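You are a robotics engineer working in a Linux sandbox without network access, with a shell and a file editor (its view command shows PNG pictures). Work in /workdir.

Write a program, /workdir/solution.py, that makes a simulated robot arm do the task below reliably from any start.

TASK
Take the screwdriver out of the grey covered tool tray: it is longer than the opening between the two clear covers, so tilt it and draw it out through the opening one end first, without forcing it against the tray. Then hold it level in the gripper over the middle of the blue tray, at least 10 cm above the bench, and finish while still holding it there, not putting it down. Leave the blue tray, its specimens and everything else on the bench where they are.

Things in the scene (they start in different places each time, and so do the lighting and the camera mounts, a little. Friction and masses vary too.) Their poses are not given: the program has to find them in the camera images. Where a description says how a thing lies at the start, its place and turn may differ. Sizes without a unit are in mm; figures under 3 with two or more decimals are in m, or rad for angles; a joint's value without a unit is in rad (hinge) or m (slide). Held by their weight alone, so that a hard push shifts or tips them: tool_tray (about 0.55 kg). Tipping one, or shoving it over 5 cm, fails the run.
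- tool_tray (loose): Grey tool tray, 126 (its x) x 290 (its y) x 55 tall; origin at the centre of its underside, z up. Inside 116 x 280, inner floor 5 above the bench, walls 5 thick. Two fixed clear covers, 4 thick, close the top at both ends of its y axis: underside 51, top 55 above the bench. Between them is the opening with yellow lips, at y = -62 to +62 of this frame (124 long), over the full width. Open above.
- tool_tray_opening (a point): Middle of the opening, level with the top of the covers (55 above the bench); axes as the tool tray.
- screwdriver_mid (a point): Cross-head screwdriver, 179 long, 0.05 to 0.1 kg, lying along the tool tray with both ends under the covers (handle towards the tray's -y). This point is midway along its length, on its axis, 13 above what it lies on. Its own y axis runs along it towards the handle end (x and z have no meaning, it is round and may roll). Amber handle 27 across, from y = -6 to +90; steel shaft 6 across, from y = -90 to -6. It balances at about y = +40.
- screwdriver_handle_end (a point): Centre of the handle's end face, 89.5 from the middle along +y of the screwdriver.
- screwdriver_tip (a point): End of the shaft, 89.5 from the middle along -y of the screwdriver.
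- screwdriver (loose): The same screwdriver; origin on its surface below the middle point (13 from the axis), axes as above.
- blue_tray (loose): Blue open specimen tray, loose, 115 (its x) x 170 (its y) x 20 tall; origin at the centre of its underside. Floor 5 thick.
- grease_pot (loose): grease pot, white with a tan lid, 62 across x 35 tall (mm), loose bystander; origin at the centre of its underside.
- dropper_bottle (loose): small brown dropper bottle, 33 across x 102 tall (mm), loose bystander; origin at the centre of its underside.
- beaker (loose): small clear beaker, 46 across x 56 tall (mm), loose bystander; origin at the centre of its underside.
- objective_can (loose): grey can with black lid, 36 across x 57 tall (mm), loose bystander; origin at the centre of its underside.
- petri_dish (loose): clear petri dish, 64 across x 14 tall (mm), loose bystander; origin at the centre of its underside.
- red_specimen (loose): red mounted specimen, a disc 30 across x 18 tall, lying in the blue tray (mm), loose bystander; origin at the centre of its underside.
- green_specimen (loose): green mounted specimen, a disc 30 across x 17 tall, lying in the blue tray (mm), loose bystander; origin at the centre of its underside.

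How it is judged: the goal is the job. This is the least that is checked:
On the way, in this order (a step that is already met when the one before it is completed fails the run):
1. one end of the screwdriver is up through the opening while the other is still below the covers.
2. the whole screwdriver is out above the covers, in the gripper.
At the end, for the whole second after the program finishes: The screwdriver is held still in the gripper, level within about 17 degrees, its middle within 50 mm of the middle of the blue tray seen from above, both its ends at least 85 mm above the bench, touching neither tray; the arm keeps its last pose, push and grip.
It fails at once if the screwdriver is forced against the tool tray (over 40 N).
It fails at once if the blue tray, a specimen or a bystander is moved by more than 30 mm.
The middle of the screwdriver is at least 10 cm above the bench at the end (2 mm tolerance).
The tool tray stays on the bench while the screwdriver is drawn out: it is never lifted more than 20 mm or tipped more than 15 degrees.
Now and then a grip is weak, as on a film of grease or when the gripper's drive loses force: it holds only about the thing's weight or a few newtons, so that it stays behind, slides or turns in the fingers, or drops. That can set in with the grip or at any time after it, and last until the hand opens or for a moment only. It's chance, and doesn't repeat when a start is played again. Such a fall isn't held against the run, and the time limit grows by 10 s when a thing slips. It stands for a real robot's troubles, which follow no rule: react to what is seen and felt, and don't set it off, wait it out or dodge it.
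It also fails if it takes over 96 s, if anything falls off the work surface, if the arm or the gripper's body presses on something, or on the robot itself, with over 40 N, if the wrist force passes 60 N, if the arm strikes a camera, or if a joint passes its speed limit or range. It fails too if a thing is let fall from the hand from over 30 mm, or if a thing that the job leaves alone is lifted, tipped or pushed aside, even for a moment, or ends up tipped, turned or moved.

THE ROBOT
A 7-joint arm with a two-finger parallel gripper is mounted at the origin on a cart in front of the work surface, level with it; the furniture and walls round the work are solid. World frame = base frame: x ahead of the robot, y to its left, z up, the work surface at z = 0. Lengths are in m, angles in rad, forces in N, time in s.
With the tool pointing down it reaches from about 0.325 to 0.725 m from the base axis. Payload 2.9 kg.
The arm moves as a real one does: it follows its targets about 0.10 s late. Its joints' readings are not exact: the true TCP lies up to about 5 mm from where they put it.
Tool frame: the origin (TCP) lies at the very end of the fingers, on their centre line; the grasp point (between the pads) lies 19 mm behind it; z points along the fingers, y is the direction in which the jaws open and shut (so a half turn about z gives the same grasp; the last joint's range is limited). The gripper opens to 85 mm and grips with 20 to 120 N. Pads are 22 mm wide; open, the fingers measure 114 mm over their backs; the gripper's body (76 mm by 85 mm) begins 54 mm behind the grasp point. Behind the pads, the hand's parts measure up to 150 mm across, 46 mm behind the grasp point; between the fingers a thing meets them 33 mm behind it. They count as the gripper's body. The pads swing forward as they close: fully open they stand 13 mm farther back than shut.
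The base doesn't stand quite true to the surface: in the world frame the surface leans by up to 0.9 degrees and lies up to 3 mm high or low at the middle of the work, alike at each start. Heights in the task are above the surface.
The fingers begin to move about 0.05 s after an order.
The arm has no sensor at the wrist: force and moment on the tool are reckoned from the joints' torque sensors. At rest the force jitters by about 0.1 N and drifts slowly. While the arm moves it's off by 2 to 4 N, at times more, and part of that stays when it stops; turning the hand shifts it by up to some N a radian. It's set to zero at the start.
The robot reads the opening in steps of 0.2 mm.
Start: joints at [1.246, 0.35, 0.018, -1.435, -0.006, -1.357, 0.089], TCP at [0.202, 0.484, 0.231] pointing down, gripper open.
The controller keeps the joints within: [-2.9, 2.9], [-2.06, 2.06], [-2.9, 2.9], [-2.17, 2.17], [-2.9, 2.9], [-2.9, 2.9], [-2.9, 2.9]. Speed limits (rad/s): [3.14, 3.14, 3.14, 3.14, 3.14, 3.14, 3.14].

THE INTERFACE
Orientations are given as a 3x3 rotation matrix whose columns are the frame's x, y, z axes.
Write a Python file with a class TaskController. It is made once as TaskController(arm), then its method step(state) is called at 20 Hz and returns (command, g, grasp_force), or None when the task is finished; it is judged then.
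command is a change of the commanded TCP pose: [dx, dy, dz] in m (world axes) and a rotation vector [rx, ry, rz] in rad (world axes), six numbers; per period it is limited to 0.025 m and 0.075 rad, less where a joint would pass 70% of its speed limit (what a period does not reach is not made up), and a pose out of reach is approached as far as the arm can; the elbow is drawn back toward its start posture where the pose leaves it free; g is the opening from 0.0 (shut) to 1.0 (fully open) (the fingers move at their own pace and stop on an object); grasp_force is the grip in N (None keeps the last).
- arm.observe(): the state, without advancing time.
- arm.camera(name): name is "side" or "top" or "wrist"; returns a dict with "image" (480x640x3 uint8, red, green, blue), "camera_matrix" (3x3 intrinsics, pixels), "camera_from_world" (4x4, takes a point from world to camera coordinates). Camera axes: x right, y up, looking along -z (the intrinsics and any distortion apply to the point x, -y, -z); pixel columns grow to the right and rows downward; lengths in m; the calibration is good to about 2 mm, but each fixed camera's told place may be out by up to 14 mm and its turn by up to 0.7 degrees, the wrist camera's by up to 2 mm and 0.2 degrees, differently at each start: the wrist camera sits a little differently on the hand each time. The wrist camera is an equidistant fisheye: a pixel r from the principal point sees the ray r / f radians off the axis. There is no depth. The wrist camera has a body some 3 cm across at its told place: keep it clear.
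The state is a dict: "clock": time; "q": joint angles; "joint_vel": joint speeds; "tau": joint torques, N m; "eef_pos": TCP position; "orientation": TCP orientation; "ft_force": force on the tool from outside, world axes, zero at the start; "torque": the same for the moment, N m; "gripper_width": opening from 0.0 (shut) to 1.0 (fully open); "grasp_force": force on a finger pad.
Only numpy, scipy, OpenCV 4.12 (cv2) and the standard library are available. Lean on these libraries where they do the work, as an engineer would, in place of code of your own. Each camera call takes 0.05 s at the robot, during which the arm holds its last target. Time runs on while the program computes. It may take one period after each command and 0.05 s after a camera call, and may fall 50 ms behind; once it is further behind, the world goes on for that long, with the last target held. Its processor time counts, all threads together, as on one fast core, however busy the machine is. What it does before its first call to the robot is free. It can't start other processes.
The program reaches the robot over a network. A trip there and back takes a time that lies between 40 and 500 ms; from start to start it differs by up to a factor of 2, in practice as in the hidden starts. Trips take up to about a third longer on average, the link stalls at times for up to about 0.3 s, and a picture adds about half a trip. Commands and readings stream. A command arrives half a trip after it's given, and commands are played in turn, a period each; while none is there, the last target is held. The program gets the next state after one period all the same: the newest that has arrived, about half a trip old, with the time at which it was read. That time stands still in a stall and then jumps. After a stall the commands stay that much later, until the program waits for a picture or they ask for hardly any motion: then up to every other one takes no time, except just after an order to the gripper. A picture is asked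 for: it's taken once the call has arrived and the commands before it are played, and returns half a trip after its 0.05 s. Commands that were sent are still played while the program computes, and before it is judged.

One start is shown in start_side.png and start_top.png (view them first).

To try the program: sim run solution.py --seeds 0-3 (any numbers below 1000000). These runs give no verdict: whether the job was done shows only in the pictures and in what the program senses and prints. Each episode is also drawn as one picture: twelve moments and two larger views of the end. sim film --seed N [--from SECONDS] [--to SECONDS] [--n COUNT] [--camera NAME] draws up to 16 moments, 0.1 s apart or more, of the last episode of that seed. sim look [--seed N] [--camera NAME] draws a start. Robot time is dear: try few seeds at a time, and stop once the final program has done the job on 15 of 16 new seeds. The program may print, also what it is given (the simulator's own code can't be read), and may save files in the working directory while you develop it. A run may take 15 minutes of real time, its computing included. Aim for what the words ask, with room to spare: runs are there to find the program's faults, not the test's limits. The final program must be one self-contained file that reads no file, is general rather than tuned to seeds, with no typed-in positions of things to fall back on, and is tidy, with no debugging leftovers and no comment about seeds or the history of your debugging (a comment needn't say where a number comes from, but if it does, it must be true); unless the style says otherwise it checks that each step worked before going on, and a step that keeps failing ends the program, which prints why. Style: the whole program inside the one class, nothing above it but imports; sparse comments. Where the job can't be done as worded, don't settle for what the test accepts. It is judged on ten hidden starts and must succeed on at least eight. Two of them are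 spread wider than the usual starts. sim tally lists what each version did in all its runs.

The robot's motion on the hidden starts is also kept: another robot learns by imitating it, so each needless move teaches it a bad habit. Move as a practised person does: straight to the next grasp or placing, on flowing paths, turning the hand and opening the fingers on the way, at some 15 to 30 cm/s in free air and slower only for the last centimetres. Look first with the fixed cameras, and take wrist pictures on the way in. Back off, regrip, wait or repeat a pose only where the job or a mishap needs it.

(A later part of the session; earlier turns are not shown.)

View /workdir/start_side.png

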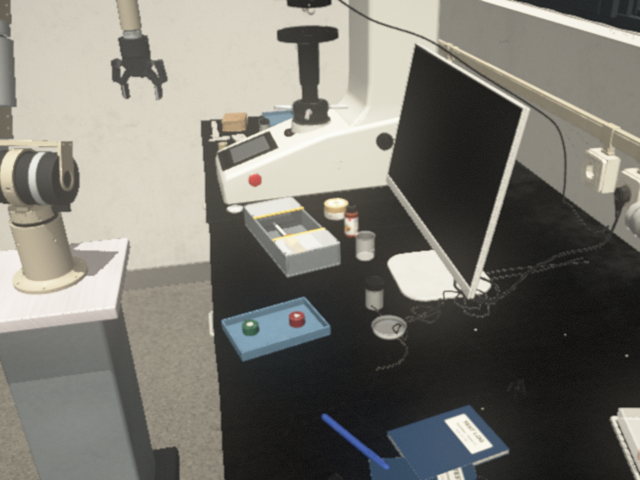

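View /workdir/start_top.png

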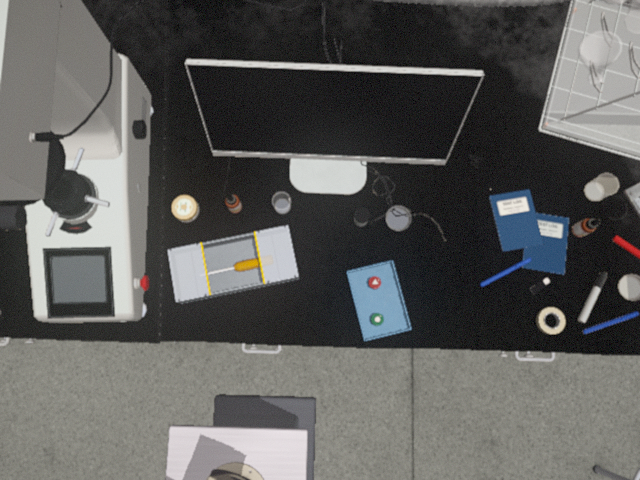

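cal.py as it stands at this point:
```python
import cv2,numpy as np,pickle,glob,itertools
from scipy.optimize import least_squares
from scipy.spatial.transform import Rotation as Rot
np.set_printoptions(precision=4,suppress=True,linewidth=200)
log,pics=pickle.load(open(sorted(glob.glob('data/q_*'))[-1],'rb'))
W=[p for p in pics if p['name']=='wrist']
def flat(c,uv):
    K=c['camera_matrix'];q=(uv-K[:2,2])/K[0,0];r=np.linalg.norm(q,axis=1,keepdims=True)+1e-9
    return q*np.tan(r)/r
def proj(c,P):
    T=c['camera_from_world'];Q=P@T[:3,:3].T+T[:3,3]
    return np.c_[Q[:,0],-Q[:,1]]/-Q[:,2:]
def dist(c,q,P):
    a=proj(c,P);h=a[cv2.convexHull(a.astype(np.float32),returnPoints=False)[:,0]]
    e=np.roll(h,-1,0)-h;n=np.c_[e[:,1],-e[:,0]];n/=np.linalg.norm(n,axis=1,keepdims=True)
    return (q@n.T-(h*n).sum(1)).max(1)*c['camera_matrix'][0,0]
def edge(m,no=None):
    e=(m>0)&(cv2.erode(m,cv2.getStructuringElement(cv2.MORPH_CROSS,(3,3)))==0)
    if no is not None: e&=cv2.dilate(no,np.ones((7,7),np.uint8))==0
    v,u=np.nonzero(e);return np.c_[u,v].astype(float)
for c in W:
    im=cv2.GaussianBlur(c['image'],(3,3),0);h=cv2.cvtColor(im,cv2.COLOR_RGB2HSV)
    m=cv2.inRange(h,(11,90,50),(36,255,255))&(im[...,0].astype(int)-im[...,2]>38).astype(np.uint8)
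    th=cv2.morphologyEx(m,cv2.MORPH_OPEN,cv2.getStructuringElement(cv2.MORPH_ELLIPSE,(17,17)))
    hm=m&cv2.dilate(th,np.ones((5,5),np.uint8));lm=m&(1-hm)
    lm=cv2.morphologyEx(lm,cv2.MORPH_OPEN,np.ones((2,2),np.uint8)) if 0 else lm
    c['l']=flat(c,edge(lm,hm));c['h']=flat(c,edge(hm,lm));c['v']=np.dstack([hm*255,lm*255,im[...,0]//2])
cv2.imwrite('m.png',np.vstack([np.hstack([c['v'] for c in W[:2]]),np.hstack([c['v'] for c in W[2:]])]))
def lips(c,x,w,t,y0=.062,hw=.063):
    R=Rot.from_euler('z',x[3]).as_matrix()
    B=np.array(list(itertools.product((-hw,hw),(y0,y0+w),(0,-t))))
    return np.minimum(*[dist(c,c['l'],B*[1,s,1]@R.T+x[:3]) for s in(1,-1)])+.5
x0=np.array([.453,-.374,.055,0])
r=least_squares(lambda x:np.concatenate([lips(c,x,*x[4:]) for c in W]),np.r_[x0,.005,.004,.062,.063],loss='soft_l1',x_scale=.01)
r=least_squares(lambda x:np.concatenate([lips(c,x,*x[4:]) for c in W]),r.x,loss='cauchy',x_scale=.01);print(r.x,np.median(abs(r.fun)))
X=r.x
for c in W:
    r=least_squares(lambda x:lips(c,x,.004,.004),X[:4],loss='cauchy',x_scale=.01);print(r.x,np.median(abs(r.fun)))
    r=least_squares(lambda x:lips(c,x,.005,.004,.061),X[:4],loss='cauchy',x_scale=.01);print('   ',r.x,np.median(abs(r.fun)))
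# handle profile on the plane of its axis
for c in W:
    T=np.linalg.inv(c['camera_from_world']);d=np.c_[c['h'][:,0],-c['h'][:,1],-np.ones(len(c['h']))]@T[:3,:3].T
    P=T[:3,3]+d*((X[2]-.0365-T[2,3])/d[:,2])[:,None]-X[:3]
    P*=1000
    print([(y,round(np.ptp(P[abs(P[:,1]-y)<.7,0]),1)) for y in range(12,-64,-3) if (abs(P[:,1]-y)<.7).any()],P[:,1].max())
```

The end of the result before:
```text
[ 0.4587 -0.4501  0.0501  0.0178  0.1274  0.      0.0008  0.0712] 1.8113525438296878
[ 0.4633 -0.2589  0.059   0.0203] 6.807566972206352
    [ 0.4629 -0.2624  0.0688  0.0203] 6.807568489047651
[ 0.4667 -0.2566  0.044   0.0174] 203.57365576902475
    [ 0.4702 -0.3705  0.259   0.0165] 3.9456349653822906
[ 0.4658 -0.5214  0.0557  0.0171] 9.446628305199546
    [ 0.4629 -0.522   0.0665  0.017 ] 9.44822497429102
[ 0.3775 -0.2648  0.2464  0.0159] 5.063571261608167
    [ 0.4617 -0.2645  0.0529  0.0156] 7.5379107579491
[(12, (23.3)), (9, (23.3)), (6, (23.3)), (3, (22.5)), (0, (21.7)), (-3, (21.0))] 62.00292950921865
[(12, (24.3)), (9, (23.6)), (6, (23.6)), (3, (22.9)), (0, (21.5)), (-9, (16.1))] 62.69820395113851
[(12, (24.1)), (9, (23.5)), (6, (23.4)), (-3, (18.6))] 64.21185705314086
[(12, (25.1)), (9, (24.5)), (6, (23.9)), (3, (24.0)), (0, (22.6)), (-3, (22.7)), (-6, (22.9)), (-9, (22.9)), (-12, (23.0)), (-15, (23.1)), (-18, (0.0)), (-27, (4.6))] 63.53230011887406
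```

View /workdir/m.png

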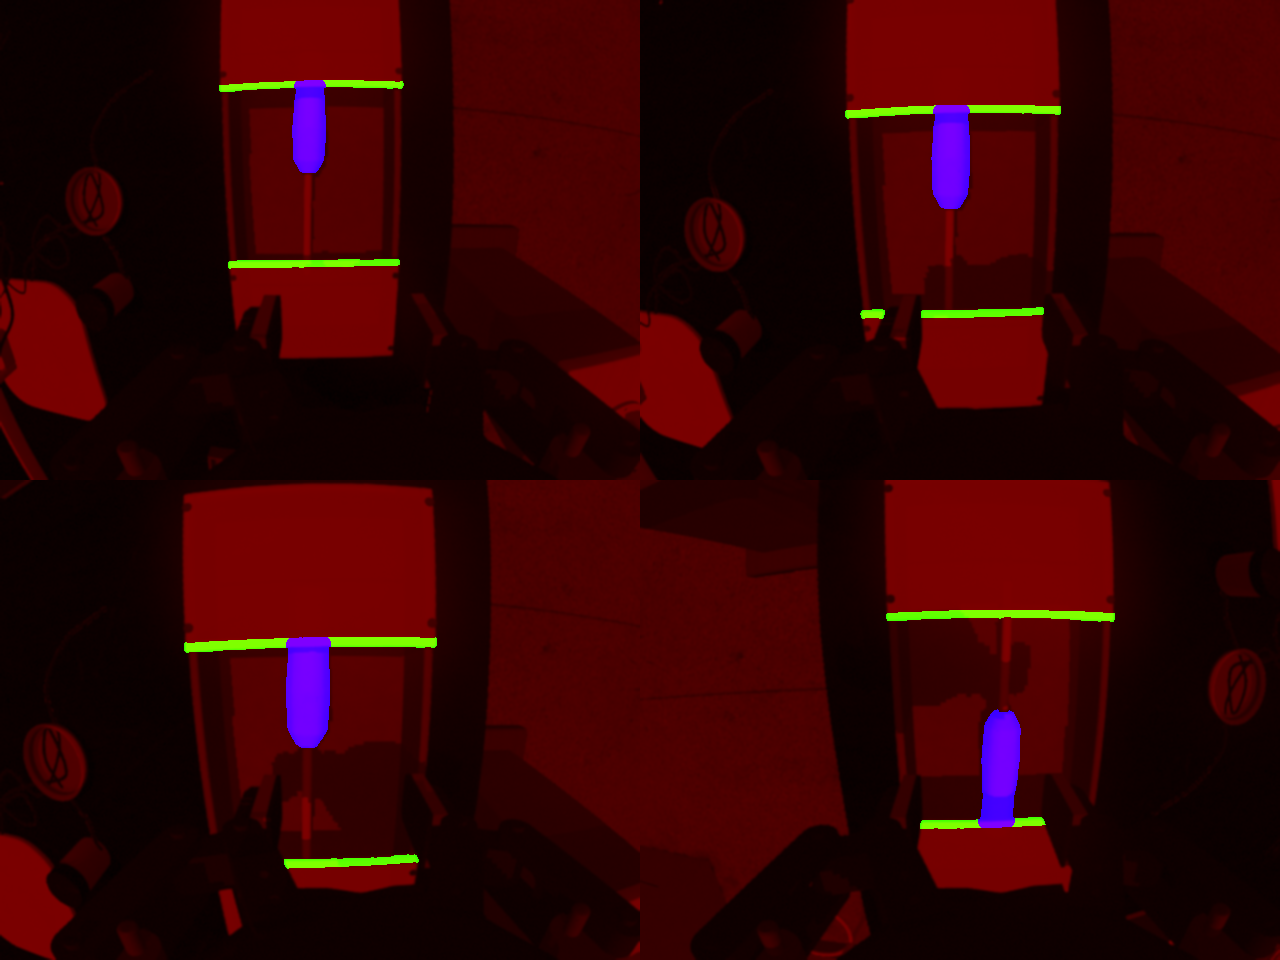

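```bash
cd /workdir; python3 - <<'E'
s=open('cal.py').read()
s=s.replace("x0=np.array([.453,-.374,.055,0])","""for c in W:
    T=np.linalg.inv(c['camera_from_world']);d=np.c_[c['l'][:,0],-c['l'][:,1],-np.ones(len(c['l']))]@T[:3,:3].T
    P=T[:3,3]+d*((.055-T[2,3])/d[:,2])[:,None];rc=cv2.minAreaRect(P[:,:2].astype(np.float32));print(rc)
    if c is W[0]: x0=np.r_[rc[0],.055,.017]
""")
open('cal.py','w').write(s)
E
python3 cal.py | sed 's/np.float64//g'
```

```text
((0.46560409665107727, -0.389238178730011), (0.12553708255290985, 0.13178624212741852), 0.8423690795898438)
((0.4660300016403198, -0.38949745893478394), (0.12426947057247162, 0.13230368494987488), 0.544308602809906)
((0.4650285243988037, -0.39036592841148376), (0.12373554706573486, 0.13208910822868347), 1.1789487600326538)
((0.46367084980010986, -0.38679084181785583), (0.12523865699768066, 0.13038106262683868), 1.1199015378952026)
[ 0.4655 -0.3885  0.0499  0.0161  0.0046  0.0025  0.0623  0.064 ] 0.4240771794254704
[ 0.4657 -0.3891  0.0523  0.0158] 0.3768850649069506
    [ 0.4656 -0.3892  0.054   0.0157] 0.4636782429777305
[ 0.4657 -0.3891  0.0527  0.0163] 0.3341367340740116
    [ 0.4657 -0.3895  0.0539  0.0168] 0.7079323842654903
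[ 0.4654 -0.3892  0.0532  0.0175] 0.5979909334052951
    [ 0.4658 -0.3897  0.054   0.017 ] 0.5785342333911478
[ 0.464  -0.3878  0.052   0.0179] 0.3546450654326784
    [ 0.4639 -0.3874  0.0533  0.0171] 0.6641949801888565
[(0, (12.6)), (-3, (16.6)), (-6, (19.7)), (-9, (22.8)), (-12, (23.6)), (-15, (24.3)), (-18, (24.3)), (-21, (24.3)), (-24, (25.0)), (-27, (25.8)), (-30, (25.8)), (-33, (25.8)), (-36, (25.7)), (-39, (24.9)), (-42, (24.9)), (-45, (24.9)), (-48, (23.3)), (-51, (23.3)), (-54, (23.3)), (-57, (23.3)), (-60, (22.5)), (-63, (21.0))] 0.40944619313282304
[(0, (13.9)), (-3, (16.7)), (-6, (20.8)), (-9, (23.5)), (-12, (24.1)), (-15, (24.8)), (-18, (24.7)), (-21, (24.7)), (-24, (25.3)), (-27, (25.3)), (-30, (25.2)), (-33, (25.9)), (-36, (25.1)), (-39, (25.1)), (-42, (25.1)), (-45, (24.4)), (-48, (24.3)), (-51, (23.6)), (-54, (23.6)), (-57, (22.9)), (-60, (21.5)), (-63, (0.0))] 1.1194334063531763
[(3, (8.1)), (0, (14.9)), (-3, (18.6)), (-6, (21.6)), (-9, (24.0)), (-12, (24.5)), (-15, (25.0)), (-18, (24.9)), (-21, (24.8)), (-24, (26.0)), (-27, (25.9)), (-30, (25.8)), (-33, (25.7)), (-36, (25.6)), (-39, (25.6)), (-42, (25.5)), (-45, (24.8)), (-48, (24.2)), (-51, (23.5)), (-54, (23.5)), (-57, (23.4))] 2.6584440731743375
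[(0, (14.2)), (-3, (18.3)), (-6, (21.1)), (-9, (23.9)), (-12, (24.7)), (-15, (25.4)), (-18, (24.8)), (-21, (24.9)), (-24, (25.7)), (-27, (25.8)), (-30, (25.9)), (-33, (26.7)), (-36, (26.8)), (-39, (25.5)), (-42, (24.9)), (-45, (25.0)), (-48, (25.1)), (-51, (24.5)), (-54, (24.6)), (-57, (24.0)), (-60, (23.3)), (-63, (22.0))] 1.888286988695087
```

```bash
cd /workdir; cat > probe.py <<'E'
import numpy as np, pickle, time, cv2
from scipy.spatial.transform import Rotation as Rot
from scipy.ndimage import convolve1d
def Rm(p): return Rot.from_euler('ZYX',[p[3],-p[4],p[5]]).as_matrix()
class TaskController:
    def __init__(s, arm):
        s.arm=arm; s.log=[]; s.pics=[]; s.g=1.; s.gen=s.run()
    def sync(s,st):
        e=Rot.from_matrix(st['orientation']*[1,-1,-1]).as_euler('ZYX');s.pose=np.r_[st['eef_pos'],e[0],-e[1],e[2]]
    def pic(s,n):
        c=s.arm.camera(n); c['name']=n; c['state']=s.arm.observe(); c['cmd']=s.pose.copy(); s.pics.append(c); s.sync(c['state']); print(n,(s.pose-c['cmd']).round(4)); return c
    def move(s,*legs):
        P=[s.pose];t=[0]
        for p,v in legs:
            p=np.array(p,float);t.append(t[-1]+max(np.linalg.norm(p[:3]-P[-1][:3])/v,np.linalg.norm(p[3:]-P[-1][3:])/.6));P.append(p)
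        tt=np.arange(-4,int(t[-1]*20)+6)/20
        X=np.stack([np.interp(tt,t,c) for c in np.array(P).T],1);w=np.hanning(11)[1:-1]
        for q in convolve1d(X,w/w.sum(),axis=0,mode='nearest'):
            c=np.r_[q[:3]-s.pose[:3],Rot.from_matrix(Rm(q)@Rm(s.pose).T).as_rotvec()];s.pose=q
            yield c
    def wait(s,n):
        for i in range(n): yield np.zeros(6)
    def run(s):
        s.sync(s.st)
        C=np.array([.4657,-.3891,0]);yaw=np.pi/2+.016;a=np.array([np.cos(yaw),np.sin(yaw),0]);b=np.array([a[1],-a[0],0])
        P=lambda y,z,pitch=0,x=0:np.r_[C+a*y+b*x+[0,0,z],yaw,pitch,0]
        yield from s.move((P(-.033,.15),.28))
        s.pic('wrist')
        s.g=0
        yield from s.move((P(.0,.1),.15),(P(.02,.02,x=.02),.1))
        yield from s.wait(12);s.sync(s.st);f0=s.st['ft_force'].copy()
        for i in range(200):
            s.pose=s.pose+[0,0,-.0002,0,0,0];yield np.array([0,0,-.0002,0,0,0])
            if s.st['ft_force'][2]-f0[2]>6: break
        yield from s.wait(10)
        yield from s.move((P(.02,.07,x=.02),.1))
        s.g=.5
        yield from s.move((P(-.033,.07),.1))
        s.pic('wrist')
        yield from s.move((P(-.033,.008),.06))
        s.g=0
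        yield from s.wait(12)
        s.pic('wrist')
        yield from s.move((P(-.03,.014),.05),(P(.007,.016),.08))
        s.pic('wrist')
        yield from s.move((P(.003,.055,-.38),.08))
        s.pic('wrist')
        yield from s.move((P(-.066,.075,-.49),.1),(P(-.08,.14,-.1),.12),(P(-.08,.14,0),.1))
        s.pic('wrist');s.pic('side')
        yield from s.wait(5)
        pickle.dump((s.log,s.pics),open('/workdir/data/r_%d.pkl'%int(time.time()*1000),'wb'))
    def step(s,st):
        s.st=st
        c=next(s.gen,None)
        if c is None: return None
        s.log.append((st,s.pose.copy()))
        return c,s.g,70
E
sim run probe.py --seeds 1; python3 -c "
import cv2,numpy as np,pickle,glob
np.set_printoptions(precision=4,suppress=True,linewidth=200)
log,pics=pickle.load(open(sorted(glob.glob('data/r_*'))[-1],'rb'))
im=[p['image'][...,::-1] for p in pics[1:]]
cv2.imwrite('m.png',np.vstack([np.hstack(im[:3]),np.hstack(im[3:])]))
for st,p in log[110::3]: print(round(st['clock'],2),p[:3],st['eef_pos'],st['ft_force'].round(1),st['torque'].round(2),round(st['gripper_width'],3),round(st['grasp_force'],1),st['q'][4:].round(2))
"
```

View /workdir/m.png

```text
seed 1: ran (25.35 s)
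  peaks (forces smoothed over 0.04 s; joint_speed as a share of its limit): {'wrist_N': 19.21, 'joint_speed': 0.36}
  printed:
    wrist [ 0.0003 -0.0001  0.0036  0.0054  0.0025 -0.0029]
    wrist [ 0.0004 -0.0005  0.0019 -0.0003 -0.0015 -0.0026]
    wrist [ 0.0001 -0.0004  0.0004 -0.0092 -0.0007 -0.0005]
    wrist [ 0.0005  0.0013 -0.0006  0.0108  0.0007  0.0008]
    wrist [-0.001  -0.001   0.0007 -0.0042  0.0008 -0.0024]
    wrist [ 0.0025  0.0015 -0.0006  0.0091 -0.0021 -0.0006]
    side [-0.0006  0.0002 -0.0001 -0.0034  0.0018  0.0007]
seed 1 drawn, picture: /workdir/pics/film_3_1.png
1 run
5.85 [ 0.4854 -0.3688  0.02  ] [ 0.4789 -0.3759  0.0444] [ 0.6  0.7 -0.1] [ 0.01 -0.02 -0.03] 0.0 0.0 [ 0.09 -1.05 -2.24]
6.0 [ 0.4854 -0.3688  0.02  ] [ 0.4821 -0.3722  0.0305] [-1.   1.3  0.2] [0.07 0.01 0.1 ] 0.0 0.0 [ 0.08 -1.03 -2.23]
6.15 [ 0.4854 -0.3688  0.02  ] [ 0.4845 -0.3695  0.0215] [ 0.3  2.3 -0.7] [ 0.03 -0.    0.03] 0.0 0.0 [ 0.08 -1.01 -2.22]
6.3 [ 0.4854 -0.3688  0.02  ] [ 0.486  -0.3681  0.0193] [-0.8  2.8 -0.3] [0.04 0.02 0.15] 0.0 0.0 [ 0.07 -1.01 -2.21]
6.45 [ 0.4854 -0.3688  0.02  ] [ 0.4852 -0.3685  0.0182] [-0.6  2.7  0. ] [0.08 0.01 0.11] 0.0 0.0 [ 0.07 -1.   -2.21]
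6.6 [ 0.4847 -0.3688  0.0171] [ 0.4844 -0.3688  0.0171] [ 1.4  2.7 -0.3] [ 0.04 -0.03 -0.05] 0.0 0.0 [ 0.06 -1.   -2.2 ]
6.75 [ 0.4847 -0.3688  0.0165] [ 0.484  -0.3689  0.0162] [ 1.3  2.5 -0. ] [ 0.08 -0.04 -0.03] 0.0 0.0 [ 0.05 -1.   -2.2 ]
6.9 [ 0.4847 -0.3688  0.0159] [ 0.4843 -0.3692  0.0173] [ 1.7  3.  -0.3] [ 0.04 -0.04 -0.07] 0.0 0.0 [ 0.05 -1.   -2.2 ]
7.05 [ 0.4847 -0.3688  0.0153] [ 0.4846 -0.3694  0.0181] [ 3.   2.6 -0. ] [ 0.08 -0.08 -0.17] 0.0 0.0 [ 0.04 -1.   -2.19]
7.2 [ 0.4847 -0.3688  0.0147] [ 0.4848 -0.3694  0.018 ] [2.3 2.2 0.2] [ 0.07 -0.06 -0.13] 0.0 0.0 [ 0.04 -1.   -2.19]
7.35 [ 0.4847 -0.3688  0.0141] [ 0.4848 -0.3694  0.0176] [1.9 2.  0.4] [ 0.09 -0.06 -0.11] 0.0 0.0 [ 0.04 -1.   -2.19]
7.5 [ 0.4847 -0.3688  0.0135] [ 0.4849 -0.3695  0.0171] [1.1 2.4 0.6] [ 0.1  -0.05 -0.04] 0.0 0.0 [ 0.03 -1.   -2.18]
7.65 [ 0.4847 -0.3688  0.0129] [ 0.4849 -0.3694  0.0165] [1.6 1.9 0.6] [ 0.09 -0.06 -0.08] 0.0 0.0 [ 0.03 -0.99 -2.18]
7.8 [ 0.4847 -0.3688  0.0123] [ 0.4848 -0.3695  0.0158] [2.  2.  1.4] [ 0.16 -0.08 -0.12] 0.0 0.0 [ 0.02 -0.99 -2.18]
7.95 [ 0.4847 -0.3688  0.0117] [ 0.4849 -0.3694  0.0153] [2.2 1.3 1.2] [ 0.14 -0.09 -0.15] 0.0 0.0 [ 0.02 -0.99 -2.18]
8.1 [ 0.4847 -0.3688  0.0111] [ 0.4849 -0.3695  0.0147] [2.3 1.4 1.8] [ 0.18 -0.1  -0.15] 0.0 0.0 [ 0.02 -0.99 -2.17]
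8.25 [ 0.4847 -0.3688  0.0105] [ 0.4849 -0.3695  0.0141] [2.1 2.1 1.6] [ 0.19 -0.09 -0.11] 0.0 0.0 [ 0.01 -0.99 -2.17]
8.4 [ 0.4847 -0.3688  0.0099] [ 0.4848 -0.3695  0.0135] [1.9 1.6 1.8] [ 0.18 -0.09 -0.11] 0.0 0.0 [ 0.01 -0.99 -2.17]
8.55 [ 0.4847 -0.3688  0.0093] [ 0.4849 -0.3695  0.0129] [1.5 1.7 2. ] [ 0.2  -0.09 -0.08] 0.0 0.0 [ 0.01 -0.99 -2.17]
8.7 [ 0.4847 -0.3688  0.0087] [ 0.4849 -0.3695  0.0124] [1.  1.6 1.8] [ 0.18 -0.07 -0.05] 0.0 0.0 [ 0.01 -0.98 -2.17]
8.85 [ 0.4847 -0.3688  0.0081] [ 0.4849 -0.3695  0.0119] [1.  2.1 1.9] [ 0.21 -0.07 -0.03] 0.0 0.0 [ 0.   -0.98 -2.16]
9.0 [ 0.4847 -0.3688  0.0075] [ 0.4849 -0.3696  0.0115] [0.7 2.1 1.6] [ 0.18 -0.05 -0.01] 0.0 0.0 [ 0.   -0.98 -2.16]
9.14 [ 0.4847 -0.3688  0.0069] [ 0.485  -0.3695  0.011 ] [1.1 1.5 1.7] [ 0.17 -0.07 -0.05] 0.0 0.0 [-0.   -0.98 -2.16]
9.3 [ 0.4847 -0.3688  0.0063] [ 0.4851 -0.3696  0.0106] [1.  2.1 1.6] [ 0.17 -0.06 -0.02] 0.0 0.0 [-0.   -0.98 -2.16]
9.45 [ 0.4847 -0.3688  0.0057] [ 0.4851 -0.3696  0.0101] [1.  1.6 1.6] [ 0.16 -0.06 -0.05] 0.0 0.0 [-0.01 -0.98 -2.16]
9.6 [ 0.4847 -0.3688  0.0051] [ 0.4852 -0.3697  0.0098] [1.2 2.1 1.7] [ 0.19 -0.07 -0.04] 0.0 0.0 [-0.01 -0.98 -2.16]
9.75 [ 0.4847 -0.3688  0.0045] [ 0.4853 -0.3697  0.0094] [1.1 2.3 2.4] [ 0.25 -0.08 -0.02] 0.0 0.0 [-0.01 -0.98 -2.16]
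9.89 [ 0.4847 -0.3688  0.0039] [ 0.4853 -0.3698  0.009 ] [0.4 2.1 1.7] [ 0.18 -0.04  0.02] 0.0 0.0 [-0.01 -0.97 -2.15]
10.05 [ 0.4847 -0.3688  0.0033] [ 0.4854 -0.3698  0.0087] [0.4 1.9 1.7] [ 0.17 -0.05 -0.01] 0.0 0.0 [-0.01 -0.97 -2.15]
10.2 [ 0.4847 -0.3688  0.0027] [ 0.4851 -0.3696  0.0072] [2.1 1.5 1.4] [ 0.14 -0.08 -0.12] 0.0 0.0 [-0.01 -0.97 -2.15]
10.35 [ 0.4847 -0.3688  0.0021] [ 0.485  -0.3695  0.006 ] [1.4 1.  1.1] [ 0.12 -0.07 -0.1 ] 0.0 0.0 [-0.02 -0.97 -2.15]
10.5 [ 0.4847 -0.3688  0.0015] [ 0.4849 -0.3695  0.0052] [2.2 2.  1.7] [ 0.18 -0.1  -0.13] 0.0 0.0 [-0.02 -0.97 -2.15]
10.65 [ 0.4847 -0.3688  0.0009] [ 0.4849 -0.3695  0.0045] [2.2 2.  1. ] [ 0.12 -0.08 -0.13] 0.0 0.0 [-0.02 -0.97 -2.15]
10.8 [ 0.4847 -0.3688  0.0003] [ 0.4849 -0.3695  0.0039] [2.5 1.4 1.1] [ 0.13 -0.09 -0.17] 0.0 0.0 [-0.02 -0.97 -2.15]
10.94 [ 0.4847 -0.3688 -0.0003] [ 0.4849 -0.3695  0.0033] [2.8 1.8 0.6] [ 0.09 -0.08 -0.19] 0.0 0.0 [-0.02 -0.97 -2.15]
11.1 [ 0.4847 -0.3688 -0.0009] [ 0.4849 -0.3695  0.0027] [2.9 2.3 0.3] [ 0.08 -0.08 -0.18] 0.0 0.0 [-0.02 -0.96 -2.15]
11.25 [ 0.4847 -0.3688 -0.0015] [ 0.4849 -0.3694  0.0021] [2.6 1.5 0.1] [ 0.05 -0.07 -0.18] 0.0 0.0 [-0.02 -0.96 -2.15]
11.4 [ 0.4847 -0.3688 -0.0021] [ 0.4849 -0.3695  0.0019] [2.8 1.8 3.4] [ 0.14 -0.09 -0.19] 0.0 1.5 [-0.02 -0.96 -2.15]
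11.55 [ 0.4847 -0.3688 -0.0023] [ 0.4849 -0.3695  0.0019] [2.4 2.6 7.5] [ 0.31  0.02 -0.2 ] -0.0 3.6 [-0.02 -0.96 -2.14]
11.7 [ 0.4847 -0.3688 -0.0023] [ 0.4849 -0.3695  0.0019] [ 1.4  3.1 10.3] [ 0.46  0.17 -0.19] -0.0 5.1 [-0.03 -0.96 -2.14]
11.84 [ 0.4847 -0.3688 -0.0023] [ 0.4849 -0.3695  0.0019] [ 0.7  3.6 13.1] [ 0.6   0.31 -0.2 ] -0.0 6.5 [-0.03 -0.96 -2.14]
12.0 [ 0.4847 -0.3688 -0.0023] [ 0.4849 -0.3695  0.0018] [ 0.5  3.9 14.3] [ 0.68  0.37 -0.2 ] -0.0 7.2 [-0.03 -0.96 -2.14]
12.15 [ 0.4847 -0.3688 -0.0007] [ 0.4849 -0.3695  0.0018] [ 0.1  4.3 15.6] [ 0.74  0.43 -0.21] -0.0 7.8 [-0.03 -0.96 -2.14]
12.29 [ 0.4848 -0.3688  0.0082] [ 0.4849 -0.3695  0.0018] [-0.1  4.7 16.9] [ 0.81  0.49 -0.2 ] -0.0 8.3 [-0.03 -0.96 -2.14]
12.45 [ 0.4849 -0.3688  0.0227] [ 0.4849 -0.3694  0.0018] [-0.6  4.9 18. ] [ 0.89  0.56 -0.2 ] -0.0 8.9 [-0.03 -0.96 -2.14]
12.6 [ 0.4851 -0.3688  0.0377] [ 0.4849 -0.3695  0.0018] [-0.7  4.8 18.3] [ 0.86  0.52 -0.19] 0.0 8.9 [-0.03 -0.96 -2.14]
12.75 [ 0.4852 -0.3688  0.0526] [ 0.483  -0.3681  0.0038] [ 0.   1.7 -0.4] [ 0.1  -0.01  0.  ] 0.0 0.0 [-0.03 -0.97 -2.14]
12.9 [ 0.4853 -0.3688  0.065 ] [ 0.4817 -0.3675  0.0194] [ 2.8  2.6 -1.4] [-0.05 -0.04 -0.17] 0.0 0.0 [-0.03 -1.   -2.14]
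13.05 [ 0.4854 -0.3688  0.0697] [ 0.4839 -0.3688  0.0378] [1.3 2.4 0.5] [ 0.09 -0.05 -0.06] 0.0 0.0 [-0.03 -1.03 -2.14]
13.2 [ 0.4854 -0.3688  0.07  ] [ 0.4849 -0.3693  0.0542] [-0.4  2.   0.7] [ 0.1  -0.    0.07] 0.0 0.0 [-0.03 -1.06 -2.14]
13.35 [ 0.4848 -0.3703  0.07  ] [ 0.4855 -0.3695  0.0667] [2.3 2.  1.3] [ 0.12 -0.07 -0.13] 0.0 0.0 [-0.03 -1.08 -2.14]
13.5 [ 0.4818 -0.3787  0.07  ] [ 0.4856 -0.3694  0.0713] [2.1 2.7 1.6] [ 0.19 -0.09 -0.1 ] 0.0 0.0 [-0.03 -1.09 -2.14]
13.64 [ 0.4769 -0.3923  0.07  ] [ 0.4855 -0.3692  0.0715] [2.2 2.5 0.7] [ 0.13 -0.08 -0.13] 0.142 0.0 [-0.03 -1.1  -2.14]
13.8 [ 0.4719 -0.4064  0.07  ] [ 0.4853 -0.3709  0.0723] [ 3.3  2.8 -0.9] [ 0.01 -0.07 -0.2 ] 0.418 0.0 [-0.03 -1.1  -2.15]
13.95 [ 0.4678 -0.4177  0.07  ] [ 0.4829 -0.3803  0.0758] [ 0.8  2.7 -0.2] [ 0.02  0.   -0.01] 0.501 0.0 [-0.03 -1.1  -2.16]
14.1 [ 0.4663 -0.4219  0.07  ] [ 0.4773 -0.3942  0.0749] [ 1.   2.3 -0.3] [ 0.04 -0.02 -0.04] 0.501 0.0 [-0.03 -1.11 -2.18]
14.24 [ 0.4666 -0.4226  0.0719] [ 0.4721 -0.4073  0.0733] [2.4 2.7 0.1] [ 0.08 -0.06 -0.13] 0.501 0.0 [-0.04 -1.12 -2.2 ]
14.9 [ 0.4666 -0.4226  0.0709] [ 0.468  -0.4212  0.0719] [ 0.8  3.  -0.2] [ 0.06 -0.02 -0.01] 0.501 0.0 [-0.04 -1.13 -2.23]
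15.05 [ 0.4666 -0.4225  0.0656] [ 0.4682 -0.4209  0.0719] [ 0.1  2.5 -0.1] [ 0.05 -0.    0.04] 0.501 0.0 [-0.04 -1.13 -2.23]
15.19 [ 0.4665 -0.4225  0.0569] [ 0.468  -0.4211  0.0718] [0.6 1.3 0.1] [ 0.04 -0.01 -0.03] 0.501 0.0 [-0.04 -1.13 -2.23]
15.35 [ 0.4665 -0.4224  0.0479] [ 0.468  -0.4208  0.0709] [ 1.1  1.1 -0.2] [-0.01 -0.01 -0.07] 0.501 0.0 [-0.04 -1.13 -2.23]
15.5 [ 0.4664 -0.4223  0.0389] [ 0.4694 -0.4229  0.0667] [2.5 0.4 0.2] [-0.01 -0.07 -0.17] 0.501 0.0 [-0.04 -1.12 -2.23]
15.64 [ 0.4664 -0.4223  0.0299] [ 0.4679 -0.4229  0.0575] [ 0.2  0.8 -1.2] [-0.07  0.02 -0.01] 0.501 0.0 [-0.04 -1.1  -2.22]
15.8 [ 0.4663 -0.4222  0.0209] [ 0.4668 -0.4227  0.0474] [ 0.5  2.2 -0.7] [0.02 0.   0.02] 0.501 0.0 [-0.04 -1.08 -2.22]
15.95 [ 0.4663 -0.4221  0.0127] [ 0.4665 -0.4226  0.0386] [ 0.2  1.6 -0.1] [ 0.03 -0.    0.02] 0.501 0.0 [-0.04 -1.06 -2.22]
16.1 [ 0.4662 -0.4221  0.0085] [ 0.4664 -0.4224  0.0295] [1.  0.3 1.4] [ 0.12 -0.06 -0.07] 0.501 0.0 [-0.04 -1.05 -2.22]
16.25 [ 0.4662 -0.4221  0.008 ] [ 0.4657 -0.4225  0.0209] [0.1 3.  1.9] [0.19 0.04 0.01] 0.501 0.3 [-0.05 -1.03 -2.22]
16.4 [ 0.4662 -0.4221  0.008 ] [ 0.4659 -0.4221  0.0123] [0.2 0.4 0.1] [ 0.    0.05 -0.02] 0.501 0.1 [-0.05 -1.01 -2.22]
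16.54 [ 0.4662 -0.4221  0.008 ] [ 0.466  -0.422   0.0085] [0.5 2.2 0.7] [ 0.1   0.02 -0.01] 0.501 0.1 [-0.05 -1.01 -2.22]
16.7 [ 0.4662 -0.4221  0.008 ] [ 0.466  -0.4223  0.008 ] [-0.4  1.5  1.2] [0.11 0.01 0.03] 0.431 0.1 [-0.05 -1.01 -2.22]
16.84 [ 0.4662 -0.4221  0.008 ] [ 0.4664 -0.4225  0.0084] [0.4 1.3 5.2] [ 0.06 -0.1   0.02] 0.29 66.9 [-0.05 -1.01 -2.21]
17.49 [ 0.4664 -0.4224  0.0086] [ 0.4664 -0.4225  0.0084] [0.9 2.3 7.2] [ 0.25 -0.13  0.01] 0.29 67.1 [-0.05 -1.01 -2.21]
17.64 [ 0.4663 -0.4203  0.0109] [ 0.4664 -0.4225  0.0084] [0.8 2.4 7.1] [ 0.24 -0.13  0.02] 0.29 67.1 [-0.05 -1.01 -2.21]
17.79 [ 0.4661 -0.4129  0.0138] [ 0.4664 -0.4225  0.0084] [0.8 2.5 7.1] [ 0.26 -0.13  0.02] 0.29 67.1 [-0.05 -1.01 -2.21]
17.94 [ 0.4659 -0.4016  0.0149] [ 0.4664 -0.4225  0.0084] [0.8 2.5 7.3] [ 0.26 -0.13  0.01] 0.29 67.1 [-0.05 -1.01 -2.21]
18.09 [ 0.4657 -0.3901  0.0156] [ 0.4663 -0.4224  0.0084] [ 2.7 -0.7  6.7] [-0.25 -0.39  0.  ] 0.29 67.2 [-0.05 -1.   -2.21]
18.24 [ 0.4656 -0.3833  0.0159] [ 0.4617 -0.4167  0.0086] [ 2.1 -0.4  1.1] [-0.02 -0.1  -0.15] 0.29 66.6 [-0.05 -1.   -2.21]
18.39 [ 0.4656 -0.3821  0.016 ] [ 0.4619 -0.4037  0.0107] [1.1 1.9 0.5] [ 0.17 -0.07 -0.03] 0.29 66.6 [-0.05 -0.99 -2.2 ]
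19.04 [ 0.4661 -0.3808  0.0157] [ 0.4661 -0.3808  0.0154] [ 2.8  0.1 -1.3] [-0.04 -0.07 -0.21] 0.29 66.6 [-0.04 -0.97 -2.18]
19.19 [ 0.4661 -0.3814  0.0195] [ 0.4657 -0.3813  0.0155] [ 2.3  0.4 -0.6] [ 0.02 -0.06 -0.17] 0.29 66.6 [-0.04 -0.97 -2.18]
19.34 [ 0.466  -0.3825  0.0279] [ 0.4654 -0.3817  0.0155] [ 2.9  0.5 -1. ] [-0.01 -0.07 -0.23] 0.29 66.6 [-0.04 -0.97 -2.18]
19.49 [ 0.4659 -0.3837  0.0372] [ 0.4645 -0.3827  0.0159] [ 2.7 -0.3 -0.4] [ 0.03 -0.08 -0.2 ] 0.29 66.6 [-0.04 -0.97 -2.18]
19.64 [ 0.4658 -0.385   0.0465] [ 0.4591 -0.3891  0.0203] [-0.7  1.  -1.1] [-0.04  0.08  0.03] 0.29 66.5 [-0.06 -0.93 -2.15]
19.79 [ 0.4657 -0.3858  0.0531] [ 0.462  -0.3857  0.0287] [ 1.4  0.6 -0.7] [ 0.13 -0.06 -0.09] 0.29 66.5 [-0.11 -0.87 -2.09]
19.94 [ 0.4657 -0.3861  0.055 ] [ 0.4654 -0.3829  0.038 ] [2.7 2.6 0.7] [ 0.4  -0.17 -0.09] 0.29 66.5 [-0.17 -0.81 -2.01]
20.57 [ 0.4647 -0.3871  0.0557] [ 0.4648 -0.3871  0.0557] [ 2.1  2.2 -1.4] [ 0.36 -0.09 -0.08] 0.29 66.5 [-0.3  -0.7  -1.83]
20.72 [ 0.4648 -0.3905  0.0567] [ 0.4649 -0.3872  0.0558] [ 1.9  1.7 -0.7] [ 0.39 -0.1  -0.08] 0.29 66.5 [-0.3  -0.7  -1.83]
20.88 [ 0.4651 -0.4016  0.0598] [ 0.465  -0.3872  0.0558] [ 1.7  1.4 -1. ] [ 0.35 -0.08 -0.07] 0.29 66.5 [-0.3  -0.7  -1.83]
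21.02 [ 0.4656 -0.4159  0.0639] [ 0.4649 -0.3875  0.056 ] [ 1.9  1.5 -0.6] [ 0.39 -0.1  -0.09] 0.29 66.5 [-0.31 -0.7  -1.83]
21.17 [ 0.466  -0.4303  0.068 ] [ 0.4648 -0.3894  0.0569] [ 3.6  1.7 -1.4] [ 0.34 -0.18 -0.18] 0.29 66.5 [-0.31 -0.7  -1.83]
21.32 [ 0.4664 -0.4444  0.0724] [ 0.4642 -0.4017  0.0599] [1.6 3.1 0.6] [ 0.56 -0.11 -0.02] 0.29 66.5 [-0.33 -0.69 -1.83]
21.48 [ 0.4667 -0.4546  0.0807] [ 0.4651 -0.4169  0.0638] [0.1 3.4 0.7] [ 0.59 -0.02  0.07] 0.29 66.5 [-0.34 -0.68 -1.83]
21.62 [ 0.4668 -0.4592  0.0943] [ 0.4657 -0.4317  0.0677] [ 0.1  1.8 -0.7] [ 0.45 -0.    0.04] 0.29 66.5 [-0.36 -0.67 -1.83]
21.77 [ 0.4669 -0.4625  0.1093] [ 0.4667 -0.4446  0.0719] [ 3.6  3.9 -0.6] [ 0.65 -0.22 -0.13] 0.29 66.5 [-0.37 -0.67 -1.84]
21.93 [ 0.4669 -0.4657  0.1242] [ 0.4644 -0.4575  0.078 ] [-1.1  2.2 -1.4] [0.5  0.06 0.1 ] 0.29 66.5 [-0.35 -0.72 -1.9 ]
22.07 [ 0.467  -0.4682  0.1359] [ 0.464  -0.4625  0.0895] [ 3.1  3.3 -0.5] [ 0.49 -0.17 -0.12] 0.29 66.5 [-0.29 -0.82 -2.  ]
22.23 [ 0.467  -0.4691  0.1398] [ 0.4636 -0.4667  0.1044] [ 2.2  1.8 -0.3] [ 0.36 -0.13 -0.09] 0.29 66.5 [-0.22 -0.94 -2.1 ]
22.37 [ 0.467  -0.4691  0.14  ] [ 0.4642 -0.4706  0.1232] [1.8 2.9 1.2] [ 0.33 -0.11 -0.05] 0.29 66.5 [-0.17 -1.07 -2.17]
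22.52 [ 0.4688 -0.4674  0.1393] [ 0.4642 -0.4734  0.1362] [1.  1.9 1.4] [ 0.28 -0.08 -0.03] 0.29 66.5 [-0.11 -1.2  -2.23]
23.66 [ 0.4688 -0.4674  0.1393] [ 0.4683 -0.468   0.1394] [ 2.   3.  -0.7] [ 0.09 -0.06 -0.08] 0.29 66.5 [-0.06 -1.33 -2.28]
```

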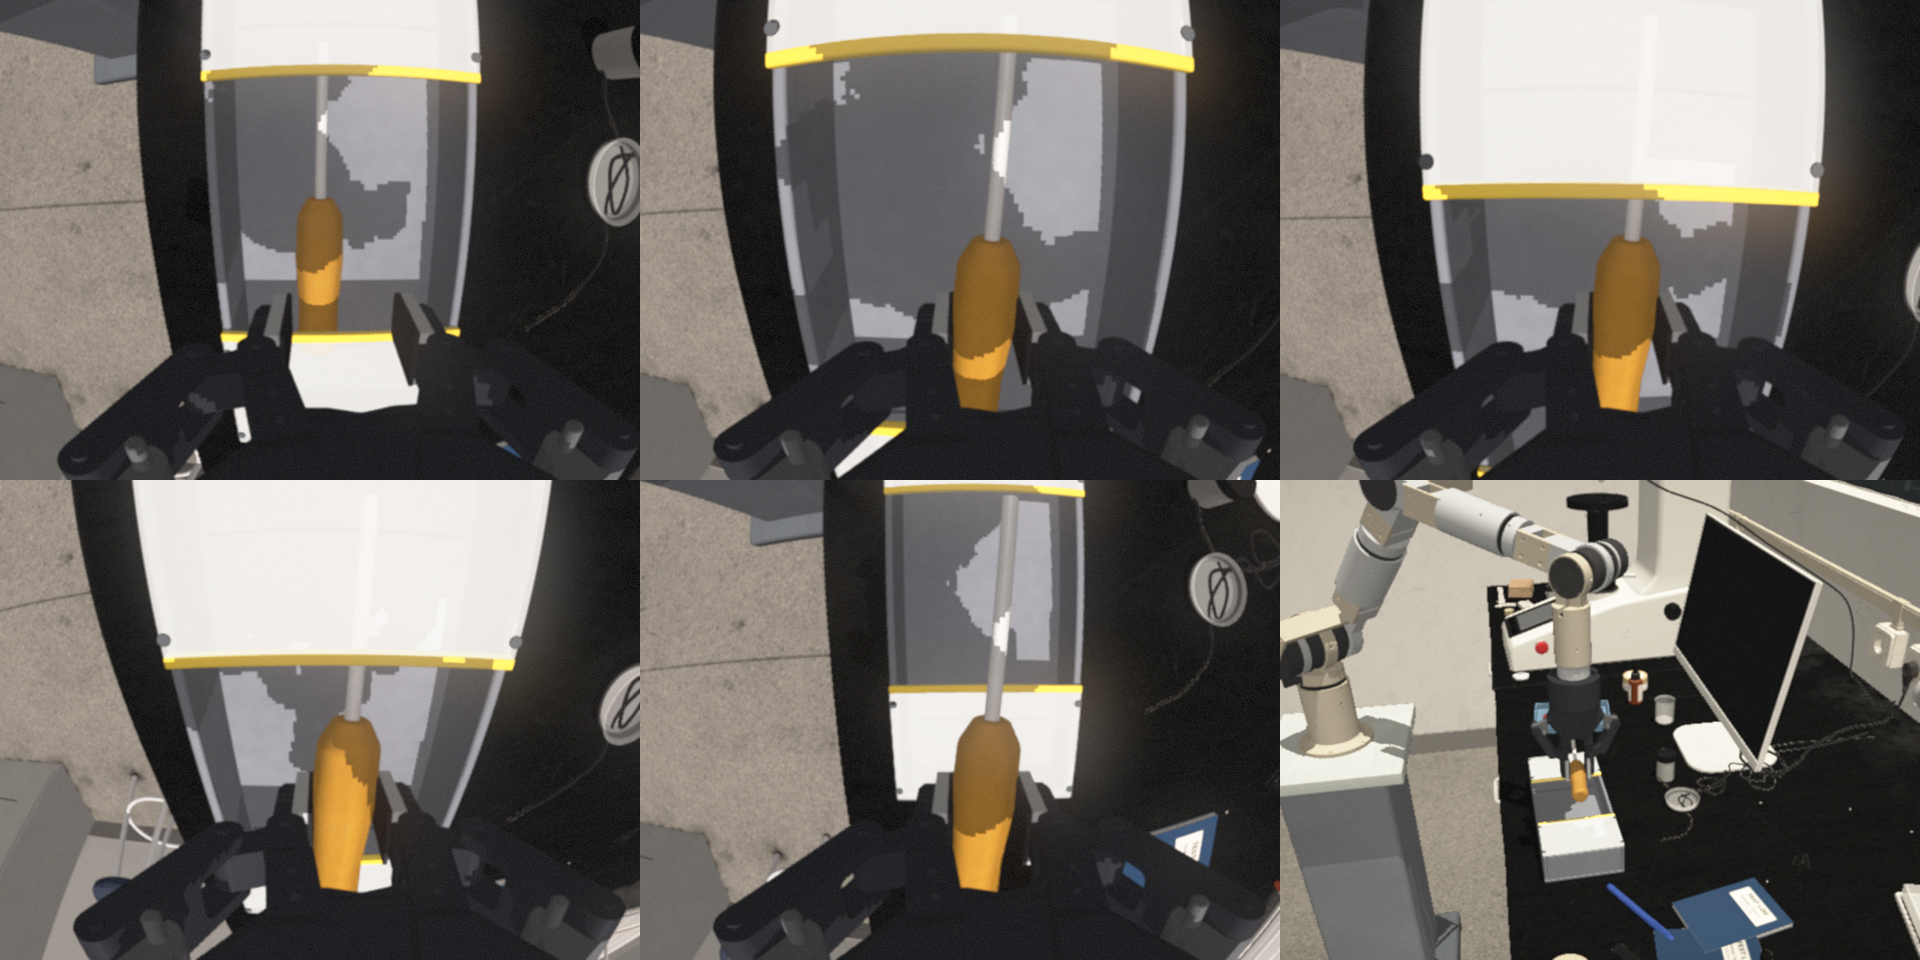

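```bash
cd /workdir; cat > cal2.py <<'E'
exec(open('cal.py').read().split("for c in W:")[0])
log2,p2=pickle.load(open(sorted(glob.glob('data/r_*'))[-1],'rb'))
top=pics[0];side=pics[4]
W=W+p2[:2]; H=p2[2:6]
for c in W+H:
    im=cv2.GaussianBlur(c['image'],(3,3),0);h=cv2.cvtColor(im,cv2.COLOR_RGB2HSV)
    m=cv2.inRange(h,(11,90,50),(36,255,255))&(im[...,0].astype(int)-im[...,2]>38).astype(np.uint8)
    k=35 if any(c is x for x in H) else 17
    th=cv2.morphologyEx(m,cv2.MORPH_OPEN,cv2.getStructuringElement(cv2.MORPH_ELLIPSE,(k,k)))
    hm=m&cv2.dilate(th,np.ones((9,9),np.uint8));lm=m&(1-hm)|(m&(h[...,0]>21))
    e=edge(hm,lm.astype(np.uint8));c['h']=flat(c,e[e[:,1]<395])
S=np.array([-6,4,15,30,45,60,75,85,89.5])/1e3
a=np.linspace(0,2*np.pi,24,endpoint=False)
def model(x,r):
    P=np.array([[s,q*np.cos(t),q*np.sin(t)] for s,q in zip(S,r) for t in a]);return P@Rot.from_euler('ZY',[x[3],-x[4]]).as_matrix().T+x[:3]
def res(x):
    r=np.r_[x[4:11],.0105,.008];S[1]=x[11]
    return np.concatenate([dist(c,c['h'],model(np.r_[x[:2],.015,x[2],x[3]],r))+.5 for c in W]+[dist(c,c['h'],model(np.r_[c['state']['eef_pos']+c['state']['orientation']@x[12:15],-np.pi/2+.016+x[15],x[16]],r))+.5 for c in H[:1]])
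x=np.r_[.467,-.393,-np.pi/2,0,.0065,.012,.013,.0135,.013,.012,.0115,.004,.029,0,-.007,0,0]
r=least_squares(res,x,loss='soft_l1',x_scale=.01);r=least_squares(res,r.x,loss='cauchy',x_scale=.01);print(r.x,np.median(abs(r.fun)),np.mean(abs(r.fun)<1.5))
def ray(c,uv):
    K=c['camera_matrix'];T=np.linalg.inv(c['camera_from_world']);d=T[:3,:3]@[(uv[0]-K[0,2])/K[0,0],-(uv[1]-K[1,2])/K[0,0],-1];return T[:3,3],d/np.linalg.norm(d)
def tri(a,b):
    (o,d),(p,e)=ray(top,a),ray(side,b);t=np.linalg.lstsq(np.c_[d,-e],p-o,rcond=None)[0];return o+t[0]*d,p+t[1]*e
print('estop',tri((142,282),(261,167)));print('mon TR',tri((481,54),(539,103)));print('mon BR',tri((443,146),(478,290)));print('mon TL',tri((174,54),(427,35)));print('screen R',tri((105,245),(277,140)),tri((110,312),(243,157)))
E
python3 cal2.py; python3 -c "
import cv2,numpy as np,pickle,glob
log,pics=pickle.load(open(sorted(glob.glob('/workdir/data/q_*'))[-1],'rb'))
cv2.imwrite('/workdir/m.png',cv2.resize(np.hstack([pics[4]['image'][:240,180:420],pics[0]['image'][120:360,:240]])[...,::-1],None,fx=4,fy=4))"
```

View /workdir/m.png

```text
[ 0.4685 -0.3942 -1.5829 -0.1843  0.0069  0.0122  0.013   0.0133  0.0128  0.0107  0.0061  0.0033  0.0281  0.0007 -0.0091 -0.0438 -0.1861] 0.8150610851481486 0.6845310596833131
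estop (array([0.4597, 0.2386, 0.0768]), array([0.4769, 0.238 , 0.0783]))
mon TR (array([ 0.8233, -0.4567,  0.4032]), array([ 0.8378, -0.4618,  0.4122]))
mon BR (array([ 0.7591, -0.4517,  0.0883]), array([ 0.7792, -0.456 ,  0.096 ]))
mon TL (array([0.8351, 0.0903, 0.4062]), array([0.8477, 0.0871, 0.412 ]))
screen R (array([0.538 , 0.3075, 0.1242]), array([0.5281, 0.308 , 0.1227])) (array([0.3938, 0.3057, 0.0829]), array([0.4362, 0.3045, 0.0843]))
```

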